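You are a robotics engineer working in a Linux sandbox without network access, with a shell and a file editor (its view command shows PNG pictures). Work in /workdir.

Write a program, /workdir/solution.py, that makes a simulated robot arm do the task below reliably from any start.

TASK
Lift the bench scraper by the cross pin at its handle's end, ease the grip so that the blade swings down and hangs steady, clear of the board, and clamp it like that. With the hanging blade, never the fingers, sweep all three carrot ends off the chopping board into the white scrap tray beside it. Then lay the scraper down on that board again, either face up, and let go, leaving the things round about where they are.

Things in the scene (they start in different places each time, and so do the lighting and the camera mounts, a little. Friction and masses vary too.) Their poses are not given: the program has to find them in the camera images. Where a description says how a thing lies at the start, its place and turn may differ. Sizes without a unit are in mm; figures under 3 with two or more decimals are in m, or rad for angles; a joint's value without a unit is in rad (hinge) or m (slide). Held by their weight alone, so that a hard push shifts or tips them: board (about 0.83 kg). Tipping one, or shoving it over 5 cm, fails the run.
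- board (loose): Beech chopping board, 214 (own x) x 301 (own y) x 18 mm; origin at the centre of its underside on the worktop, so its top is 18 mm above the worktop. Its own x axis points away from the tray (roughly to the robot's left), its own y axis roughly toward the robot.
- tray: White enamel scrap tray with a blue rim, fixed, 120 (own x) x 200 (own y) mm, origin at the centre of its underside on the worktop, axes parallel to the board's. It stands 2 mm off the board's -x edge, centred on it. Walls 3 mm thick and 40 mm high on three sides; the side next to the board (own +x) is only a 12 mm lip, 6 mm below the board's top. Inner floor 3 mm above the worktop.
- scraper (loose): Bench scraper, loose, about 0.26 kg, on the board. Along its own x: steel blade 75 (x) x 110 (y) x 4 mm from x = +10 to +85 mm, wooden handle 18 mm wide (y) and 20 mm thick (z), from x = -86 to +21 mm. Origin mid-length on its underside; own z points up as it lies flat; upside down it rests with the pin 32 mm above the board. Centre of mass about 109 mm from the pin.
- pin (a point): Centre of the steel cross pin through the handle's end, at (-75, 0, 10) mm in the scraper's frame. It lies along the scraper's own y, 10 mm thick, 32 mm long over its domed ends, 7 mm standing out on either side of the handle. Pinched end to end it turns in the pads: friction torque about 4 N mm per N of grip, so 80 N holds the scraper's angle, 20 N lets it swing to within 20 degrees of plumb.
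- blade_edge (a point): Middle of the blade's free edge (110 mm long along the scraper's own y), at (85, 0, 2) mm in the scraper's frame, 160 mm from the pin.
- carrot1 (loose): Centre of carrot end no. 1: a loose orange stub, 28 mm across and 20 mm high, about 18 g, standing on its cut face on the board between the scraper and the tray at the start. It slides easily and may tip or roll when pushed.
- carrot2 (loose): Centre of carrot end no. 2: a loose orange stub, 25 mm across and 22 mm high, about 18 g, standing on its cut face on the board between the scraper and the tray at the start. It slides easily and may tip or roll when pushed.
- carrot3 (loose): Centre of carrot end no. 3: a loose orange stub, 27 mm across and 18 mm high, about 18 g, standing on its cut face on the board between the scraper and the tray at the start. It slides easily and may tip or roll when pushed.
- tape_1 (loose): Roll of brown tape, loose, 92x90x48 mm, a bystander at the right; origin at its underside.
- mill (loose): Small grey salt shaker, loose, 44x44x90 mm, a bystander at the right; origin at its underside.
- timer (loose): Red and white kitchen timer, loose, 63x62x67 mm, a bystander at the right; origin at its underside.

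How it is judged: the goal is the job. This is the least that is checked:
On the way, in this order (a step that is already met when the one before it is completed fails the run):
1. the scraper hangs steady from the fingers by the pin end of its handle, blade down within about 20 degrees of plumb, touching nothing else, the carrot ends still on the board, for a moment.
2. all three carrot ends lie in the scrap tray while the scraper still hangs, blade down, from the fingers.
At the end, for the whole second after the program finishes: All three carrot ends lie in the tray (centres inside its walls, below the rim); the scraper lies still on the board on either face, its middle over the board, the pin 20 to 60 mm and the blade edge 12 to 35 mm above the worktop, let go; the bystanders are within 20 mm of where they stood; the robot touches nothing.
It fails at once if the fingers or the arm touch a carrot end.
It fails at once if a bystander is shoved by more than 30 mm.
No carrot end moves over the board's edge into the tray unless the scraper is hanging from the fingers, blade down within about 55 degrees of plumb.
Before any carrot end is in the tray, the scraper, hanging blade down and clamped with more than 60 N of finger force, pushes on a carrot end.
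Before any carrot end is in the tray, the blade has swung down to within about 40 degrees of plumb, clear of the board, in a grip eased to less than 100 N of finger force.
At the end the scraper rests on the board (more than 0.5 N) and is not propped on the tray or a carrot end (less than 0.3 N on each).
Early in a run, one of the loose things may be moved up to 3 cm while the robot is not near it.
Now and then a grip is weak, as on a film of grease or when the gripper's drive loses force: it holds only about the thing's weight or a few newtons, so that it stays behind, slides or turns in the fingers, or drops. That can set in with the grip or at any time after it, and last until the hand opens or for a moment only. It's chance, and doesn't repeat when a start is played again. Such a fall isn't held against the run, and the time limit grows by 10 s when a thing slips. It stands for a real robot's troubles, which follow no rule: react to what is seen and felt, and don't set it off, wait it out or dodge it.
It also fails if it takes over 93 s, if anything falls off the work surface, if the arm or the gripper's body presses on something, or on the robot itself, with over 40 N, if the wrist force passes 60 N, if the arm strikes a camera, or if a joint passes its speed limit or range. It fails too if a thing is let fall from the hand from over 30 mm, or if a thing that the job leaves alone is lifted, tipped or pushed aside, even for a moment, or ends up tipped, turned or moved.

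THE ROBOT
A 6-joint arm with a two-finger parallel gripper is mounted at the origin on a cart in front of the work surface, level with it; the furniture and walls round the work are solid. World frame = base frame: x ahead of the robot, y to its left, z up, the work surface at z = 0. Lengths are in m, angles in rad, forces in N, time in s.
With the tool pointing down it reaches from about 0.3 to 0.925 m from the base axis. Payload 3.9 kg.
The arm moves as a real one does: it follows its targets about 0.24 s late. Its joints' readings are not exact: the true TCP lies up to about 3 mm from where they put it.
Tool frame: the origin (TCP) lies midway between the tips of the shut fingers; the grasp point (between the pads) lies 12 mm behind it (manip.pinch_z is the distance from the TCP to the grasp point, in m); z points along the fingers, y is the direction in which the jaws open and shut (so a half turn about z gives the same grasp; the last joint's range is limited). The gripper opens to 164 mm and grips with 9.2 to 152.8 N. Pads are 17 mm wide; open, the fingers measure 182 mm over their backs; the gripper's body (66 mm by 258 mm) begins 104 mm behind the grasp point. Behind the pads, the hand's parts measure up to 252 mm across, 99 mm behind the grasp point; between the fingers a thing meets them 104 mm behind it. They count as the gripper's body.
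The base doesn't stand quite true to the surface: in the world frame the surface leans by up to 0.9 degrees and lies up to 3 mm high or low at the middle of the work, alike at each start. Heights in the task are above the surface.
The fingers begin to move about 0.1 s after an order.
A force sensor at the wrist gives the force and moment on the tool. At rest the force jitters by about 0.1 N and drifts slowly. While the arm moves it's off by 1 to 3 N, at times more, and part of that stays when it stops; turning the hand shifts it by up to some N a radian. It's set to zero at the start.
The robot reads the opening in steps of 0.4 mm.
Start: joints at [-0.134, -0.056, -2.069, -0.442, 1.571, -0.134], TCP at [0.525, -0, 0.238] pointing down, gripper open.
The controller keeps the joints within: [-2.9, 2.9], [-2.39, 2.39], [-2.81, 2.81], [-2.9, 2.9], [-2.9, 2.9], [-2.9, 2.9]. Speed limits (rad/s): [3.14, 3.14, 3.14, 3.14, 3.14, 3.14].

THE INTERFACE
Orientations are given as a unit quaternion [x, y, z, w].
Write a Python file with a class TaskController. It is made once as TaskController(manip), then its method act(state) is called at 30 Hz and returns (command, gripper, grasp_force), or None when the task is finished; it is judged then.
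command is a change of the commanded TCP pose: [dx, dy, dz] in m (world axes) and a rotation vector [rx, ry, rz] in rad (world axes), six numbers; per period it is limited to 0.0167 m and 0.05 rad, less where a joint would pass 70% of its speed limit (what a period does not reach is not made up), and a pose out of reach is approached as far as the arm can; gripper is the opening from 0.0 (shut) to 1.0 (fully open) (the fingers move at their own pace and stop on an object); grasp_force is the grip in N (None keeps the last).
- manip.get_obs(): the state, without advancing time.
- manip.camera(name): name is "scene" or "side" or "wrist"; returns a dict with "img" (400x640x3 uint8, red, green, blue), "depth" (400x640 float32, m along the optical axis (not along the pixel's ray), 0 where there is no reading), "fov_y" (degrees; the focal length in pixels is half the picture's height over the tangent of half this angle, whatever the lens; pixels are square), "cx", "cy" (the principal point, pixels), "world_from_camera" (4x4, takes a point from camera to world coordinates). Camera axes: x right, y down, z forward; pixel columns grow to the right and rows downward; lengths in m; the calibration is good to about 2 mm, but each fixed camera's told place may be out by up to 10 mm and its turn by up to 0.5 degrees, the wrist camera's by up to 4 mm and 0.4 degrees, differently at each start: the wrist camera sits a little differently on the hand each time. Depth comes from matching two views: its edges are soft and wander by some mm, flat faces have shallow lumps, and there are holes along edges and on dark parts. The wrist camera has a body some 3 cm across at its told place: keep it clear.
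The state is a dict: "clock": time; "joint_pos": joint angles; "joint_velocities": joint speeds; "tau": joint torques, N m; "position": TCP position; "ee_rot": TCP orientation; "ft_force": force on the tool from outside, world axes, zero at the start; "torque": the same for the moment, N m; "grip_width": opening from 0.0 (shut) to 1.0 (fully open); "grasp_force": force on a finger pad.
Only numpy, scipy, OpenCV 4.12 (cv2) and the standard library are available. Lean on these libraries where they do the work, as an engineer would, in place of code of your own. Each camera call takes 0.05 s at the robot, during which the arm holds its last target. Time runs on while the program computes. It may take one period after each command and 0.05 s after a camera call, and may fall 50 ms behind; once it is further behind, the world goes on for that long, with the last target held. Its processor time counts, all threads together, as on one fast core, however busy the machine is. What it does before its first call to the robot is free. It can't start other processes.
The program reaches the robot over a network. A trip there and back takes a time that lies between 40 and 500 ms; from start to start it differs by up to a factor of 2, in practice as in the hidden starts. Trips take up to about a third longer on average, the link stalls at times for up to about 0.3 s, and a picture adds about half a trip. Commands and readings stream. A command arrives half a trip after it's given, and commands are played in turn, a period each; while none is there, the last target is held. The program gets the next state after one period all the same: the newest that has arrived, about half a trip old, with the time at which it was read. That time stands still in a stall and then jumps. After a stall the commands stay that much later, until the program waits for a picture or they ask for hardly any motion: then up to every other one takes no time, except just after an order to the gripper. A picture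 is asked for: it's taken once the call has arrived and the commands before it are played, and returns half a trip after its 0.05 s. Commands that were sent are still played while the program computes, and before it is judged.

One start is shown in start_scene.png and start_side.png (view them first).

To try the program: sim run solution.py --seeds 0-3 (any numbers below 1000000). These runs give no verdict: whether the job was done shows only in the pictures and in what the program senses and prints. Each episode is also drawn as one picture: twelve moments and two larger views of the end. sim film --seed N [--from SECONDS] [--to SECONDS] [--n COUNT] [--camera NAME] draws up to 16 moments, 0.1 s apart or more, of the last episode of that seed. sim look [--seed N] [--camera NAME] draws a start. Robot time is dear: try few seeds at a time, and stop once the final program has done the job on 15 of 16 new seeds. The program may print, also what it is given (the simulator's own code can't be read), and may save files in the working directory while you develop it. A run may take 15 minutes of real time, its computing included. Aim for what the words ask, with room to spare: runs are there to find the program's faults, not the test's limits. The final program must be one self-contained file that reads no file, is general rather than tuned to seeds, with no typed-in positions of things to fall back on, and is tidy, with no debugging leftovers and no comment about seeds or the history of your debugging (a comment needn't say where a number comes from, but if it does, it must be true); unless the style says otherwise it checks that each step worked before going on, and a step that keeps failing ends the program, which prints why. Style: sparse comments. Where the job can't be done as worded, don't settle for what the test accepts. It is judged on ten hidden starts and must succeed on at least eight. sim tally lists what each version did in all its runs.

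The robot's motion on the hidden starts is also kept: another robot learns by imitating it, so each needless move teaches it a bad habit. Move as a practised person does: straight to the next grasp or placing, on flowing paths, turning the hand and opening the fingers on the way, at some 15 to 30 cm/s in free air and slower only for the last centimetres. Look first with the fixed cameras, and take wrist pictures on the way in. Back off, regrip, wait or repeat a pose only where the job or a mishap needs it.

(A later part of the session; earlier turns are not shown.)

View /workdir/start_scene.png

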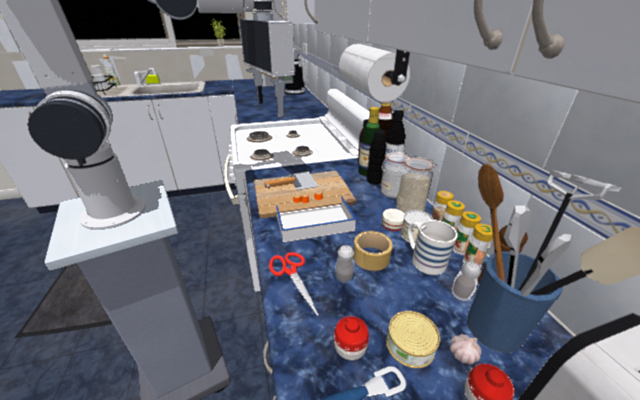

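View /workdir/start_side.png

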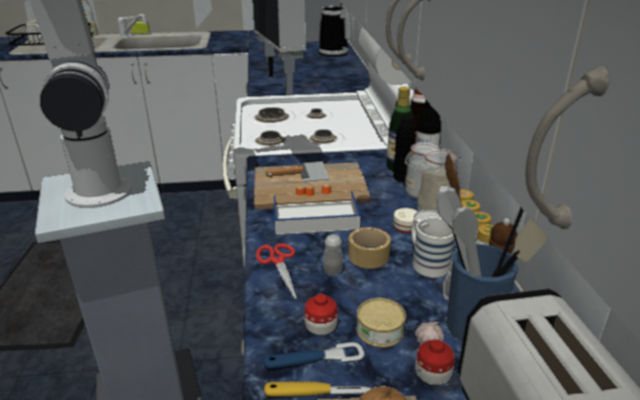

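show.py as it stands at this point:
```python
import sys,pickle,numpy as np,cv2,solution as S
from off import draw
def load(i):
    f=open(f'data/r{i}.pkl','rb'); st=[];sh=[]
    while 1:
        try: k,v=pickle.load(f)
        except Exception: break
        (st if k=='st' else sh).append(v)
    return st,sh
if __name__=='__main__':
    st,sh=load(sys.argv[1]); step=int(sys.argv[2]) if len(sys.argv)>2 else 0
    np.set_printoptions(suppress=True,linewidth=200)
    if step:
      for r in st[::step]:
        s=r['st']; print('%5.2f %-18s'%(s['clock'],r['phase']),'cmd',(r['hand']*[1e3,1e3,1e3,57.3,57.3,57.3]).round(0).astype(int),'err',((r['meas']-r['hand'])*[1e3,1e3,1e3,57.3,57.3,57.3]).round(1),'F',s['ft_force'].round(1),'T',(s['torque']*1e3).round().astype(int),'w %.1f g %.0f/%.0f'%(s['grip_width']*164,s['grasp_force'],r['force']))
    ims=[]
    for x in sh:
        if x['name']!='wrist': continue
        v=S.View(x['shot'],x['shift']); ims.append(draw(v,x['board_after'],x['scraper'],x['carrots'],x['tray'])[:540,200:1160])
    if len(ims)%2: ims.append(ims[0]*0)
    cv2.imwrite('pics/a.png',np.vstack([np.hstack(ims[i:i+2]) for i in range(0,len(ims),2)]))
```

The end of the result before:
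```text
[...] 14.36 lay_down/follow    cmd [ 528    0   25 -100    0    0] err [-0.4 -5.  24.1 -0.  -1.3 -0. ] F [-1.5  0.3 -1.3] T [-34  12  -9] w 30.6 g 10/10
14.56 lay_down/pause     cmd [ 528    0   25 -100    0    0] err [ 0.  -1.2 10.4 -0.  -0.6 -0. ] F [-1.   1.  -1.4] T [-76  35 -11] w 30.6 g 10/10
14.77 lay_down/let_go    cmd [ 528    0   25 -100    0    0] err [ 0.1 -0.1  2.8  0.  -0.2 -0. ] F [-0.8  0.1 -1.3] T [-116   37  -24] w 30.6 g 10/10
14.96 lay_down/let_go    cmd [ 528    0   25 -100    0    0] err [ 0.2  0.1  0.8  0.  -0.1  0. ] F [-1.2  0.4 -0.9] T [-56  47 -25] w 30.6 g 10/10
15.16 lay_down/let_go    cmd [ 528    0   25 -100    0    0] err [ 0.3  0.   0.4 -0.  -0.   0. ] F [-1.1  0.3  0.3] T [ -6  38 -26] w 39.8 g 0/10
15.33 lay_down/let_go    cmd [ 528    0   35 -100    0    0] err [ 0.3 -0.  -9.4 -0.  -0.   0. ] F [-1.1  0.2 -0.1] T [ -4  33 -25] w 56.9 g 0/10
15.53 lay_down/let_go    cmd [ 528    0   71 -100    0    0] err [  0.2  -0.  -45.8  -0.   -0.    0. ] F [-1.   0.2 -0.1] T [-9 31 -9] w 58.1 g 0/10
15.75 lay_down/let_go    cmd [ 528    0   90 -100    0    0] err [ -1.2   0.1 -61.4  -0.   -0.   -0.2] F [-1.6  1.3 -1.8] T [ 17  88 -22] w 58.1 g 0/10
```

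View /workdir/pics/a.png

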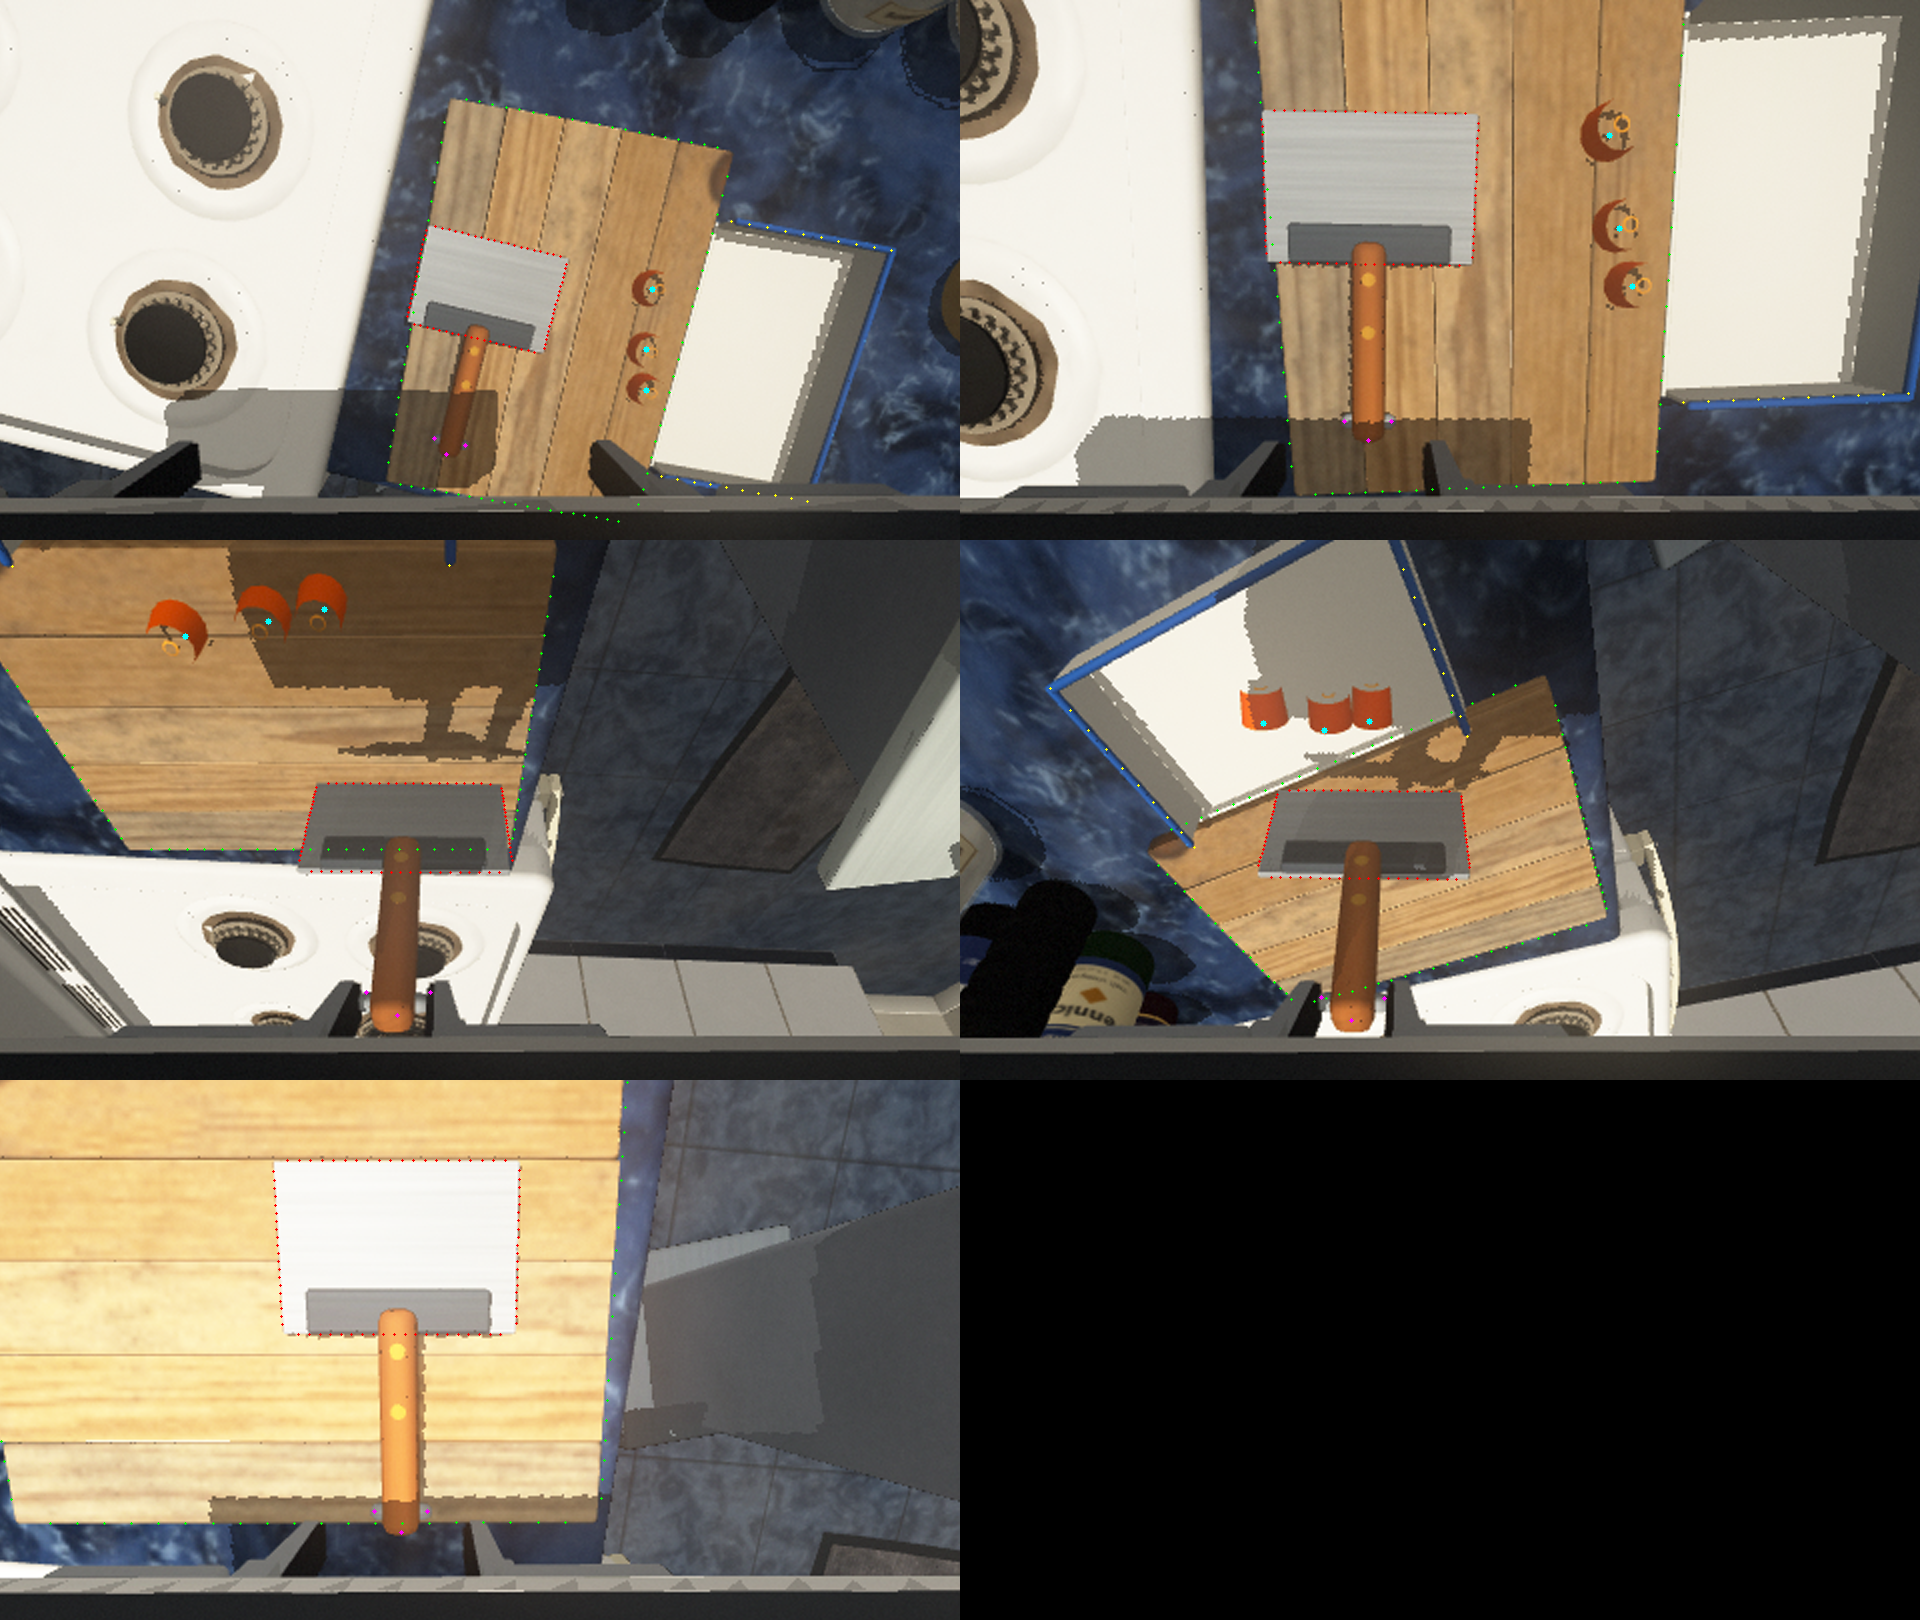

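```bash
cd /workdir; sim film --seed 1 --from 3.5 --to 15.5 --n 16 --camera side; python3 - <<'E'
from show import *
st,sh=load(0)
for x in sh:
    if x['name']!='wrist': continue
    T=np.linalg.inv(S.tool_frame(x['hand']))@x['shot']['world_from_camera']; print((T[:3,3]*1e3).round(1))
E
```

View /workdir/pics/film_13_1.png

```text
picture: /workdir/pics/part_0_1.png
[  74.6   16.5 -234.4]
[  78.9   13.2 -254.6]
[  74.3   16.3 -234.4]
[  75.4   15.9 -234.4]
[  74.4   16.2 -218.9]
```

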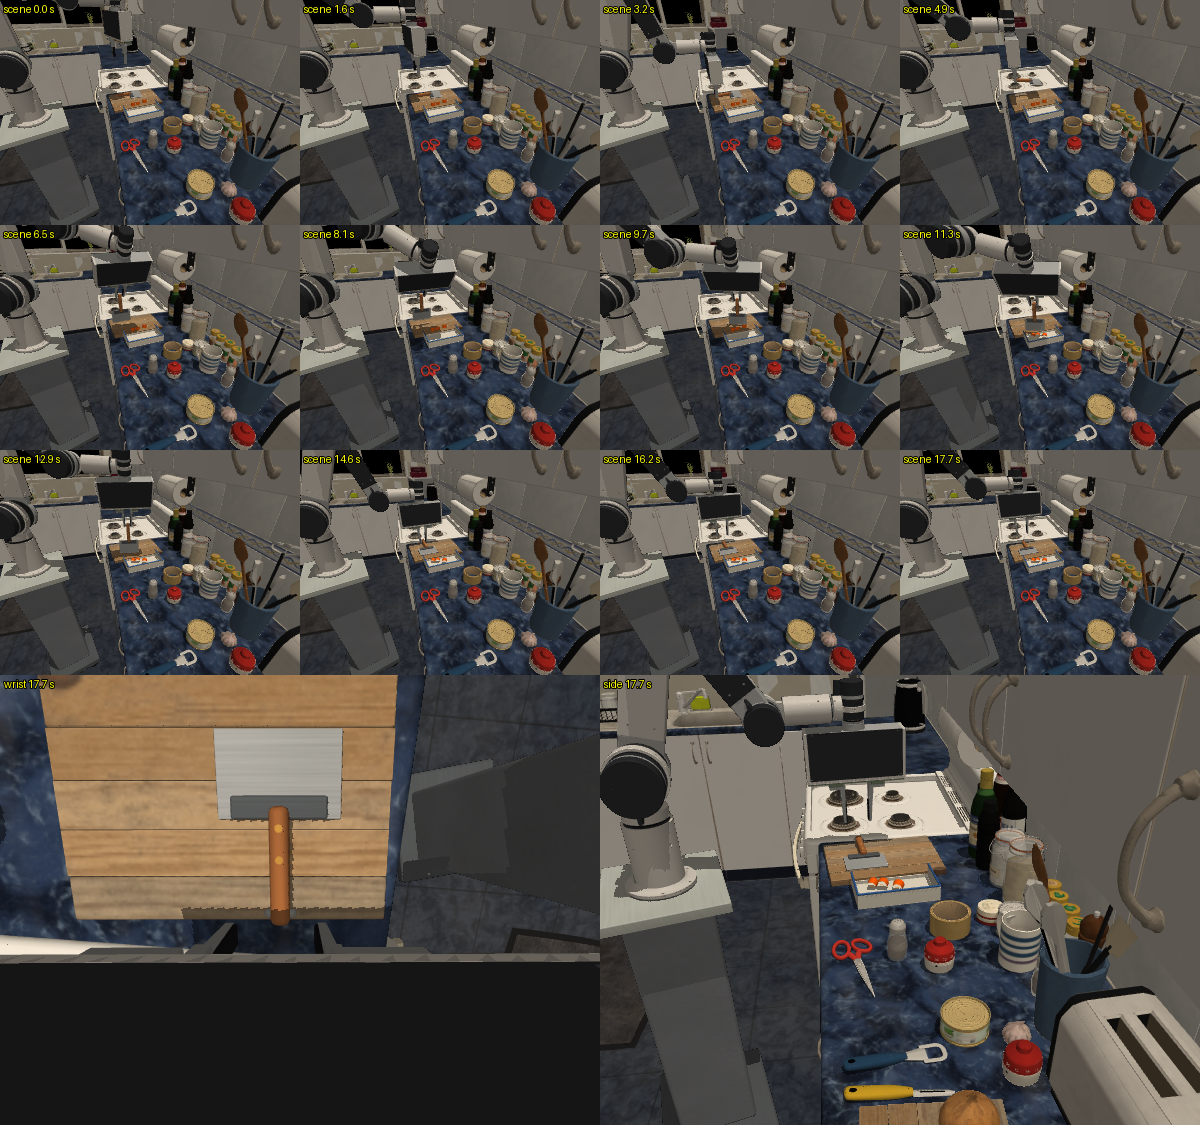

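```bash
cd /workdir; python3 - <<'E'
from show import *
st,sh=load(0); ims=[]
for x in sh[3:5]:
    v=S.View(x['shot'],x['shift']); im=draw(v,None,x['scraper'])
    def pts(P,c):
        for u,w in v.project(P): cv2.circle(im,(int(round(2*u+.5)),int(round(2*w+.5))),1,c,-1)
    pts(S.apply(S.tool_frame(x['hand']),S.grid([-.0085,0,.0085],[-.0141,.0141])),(0,255,0))
    im=(255*(im/255.)**0.7).astype(np.uint8)
    ims.append(cv2.resize(im[230:520,480:730],None,fx=3,fy=3,interpolation=cv2.INTER_CUBIC))
    p,k=v.surface(S.apply(x['scraper'],S.BLADE_FACE)); print(((S.local(x['scraper'],p)[:,2]+.006)*1e3).reshape(6,10).round(1))
    p,k=v.surface(S.apply(x['scraper'],S.HANDLE_AXIS)); print(((S.local(x['scraper'],p)[:,2])*1e3).round(1))
    print(S.find_held_scraper(v,S.pad_frame(x['hand']),1) is not None, S.fit_scraper(v,x['scraper'],True)[1])
x=sh[2]; v=S.View(x['shot'],x['shift']);p,k=v.surface(S.apply(x['scraper'],S.HANDLE_AXIS)); print(((S.local(x['board_after'],p)[:,2])*1e3).round(1)); print(S.fit_scraper(v,x['scraper'])[1])
cv2.imwrite('pics/a.png',np.hstack(ims))
E
```

View /workdir/pics/a.png

View /workdir/pics/part_0_1.png

```text
[[-1.  -0.4  3.5 -0.2  0.9  6.6  4.7  2.9  3.6  0.8]
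 [ 0.1 -0.7 -0.6 -0.3 -2.1 -0.5 -0.8 -0.1 -1.6 -2.1]
 [-0.2 -0.1 -0.4 -1.2 -0.6 -0.4 -0.6 -1.3 -1.3 -1.6]
 [-0.2  0.3 -0.5 -0.4 -0.7 -0.2  0.4 -1.  -1.2 -1.3]
 [ 0.6  0.5  0.9  1.2 -0.1 -0.1  0.8 -0.4  0.1 -0.3]
 [ 0.2  0.3  0.1  0.8  0.3 -0.1  0.7 -0.2 -0.3  0.2]]
[3.6 4.9 4.8 5.4 6.  5.5 4.7 5.9 6.1 6.  6.1 6.4 7.4 6.5 7.1]
True 0.7785714285714286
[[-0.3  1.9  5.   3.   9.3 10.6  4.4  4.3  5.1  0.9]
 [ 0.  -0.8  0.2 -0.2 -0.1  0.3 -0.2 -0.4 -0.5 -0. ]
 [-0.1  0.8  0.1 -0.6 -1.4  0.2  0.3 -0.2  0.6 -0.3]
 [ 0.6 -0.5 -0.5 -0.5  0.1  1.  -0.2  0.1 -0.3 -0.5]
 [-0.3  0.3  0.8 -0.6  1.   0.   0.7 -0.6 -0.7  0.1]
 [-0.5  0.8  0.5  0.7  1.3  0.3  0.7  0.1 -0.4  1.1]]
[6.3 7.9 6.9 8.2 7.7 7.9 8.7 7.2 6.9 8.5 8.7 9.1 8.6 9.4 8.8]
True 0.9214285714285714
[20.  20.8 20.4 19.2 20.4 18.9 20.7 20.5 20.5 20.5 19.3 19.7 19.1 20.9
 19.1]
0.9741935483870968
```

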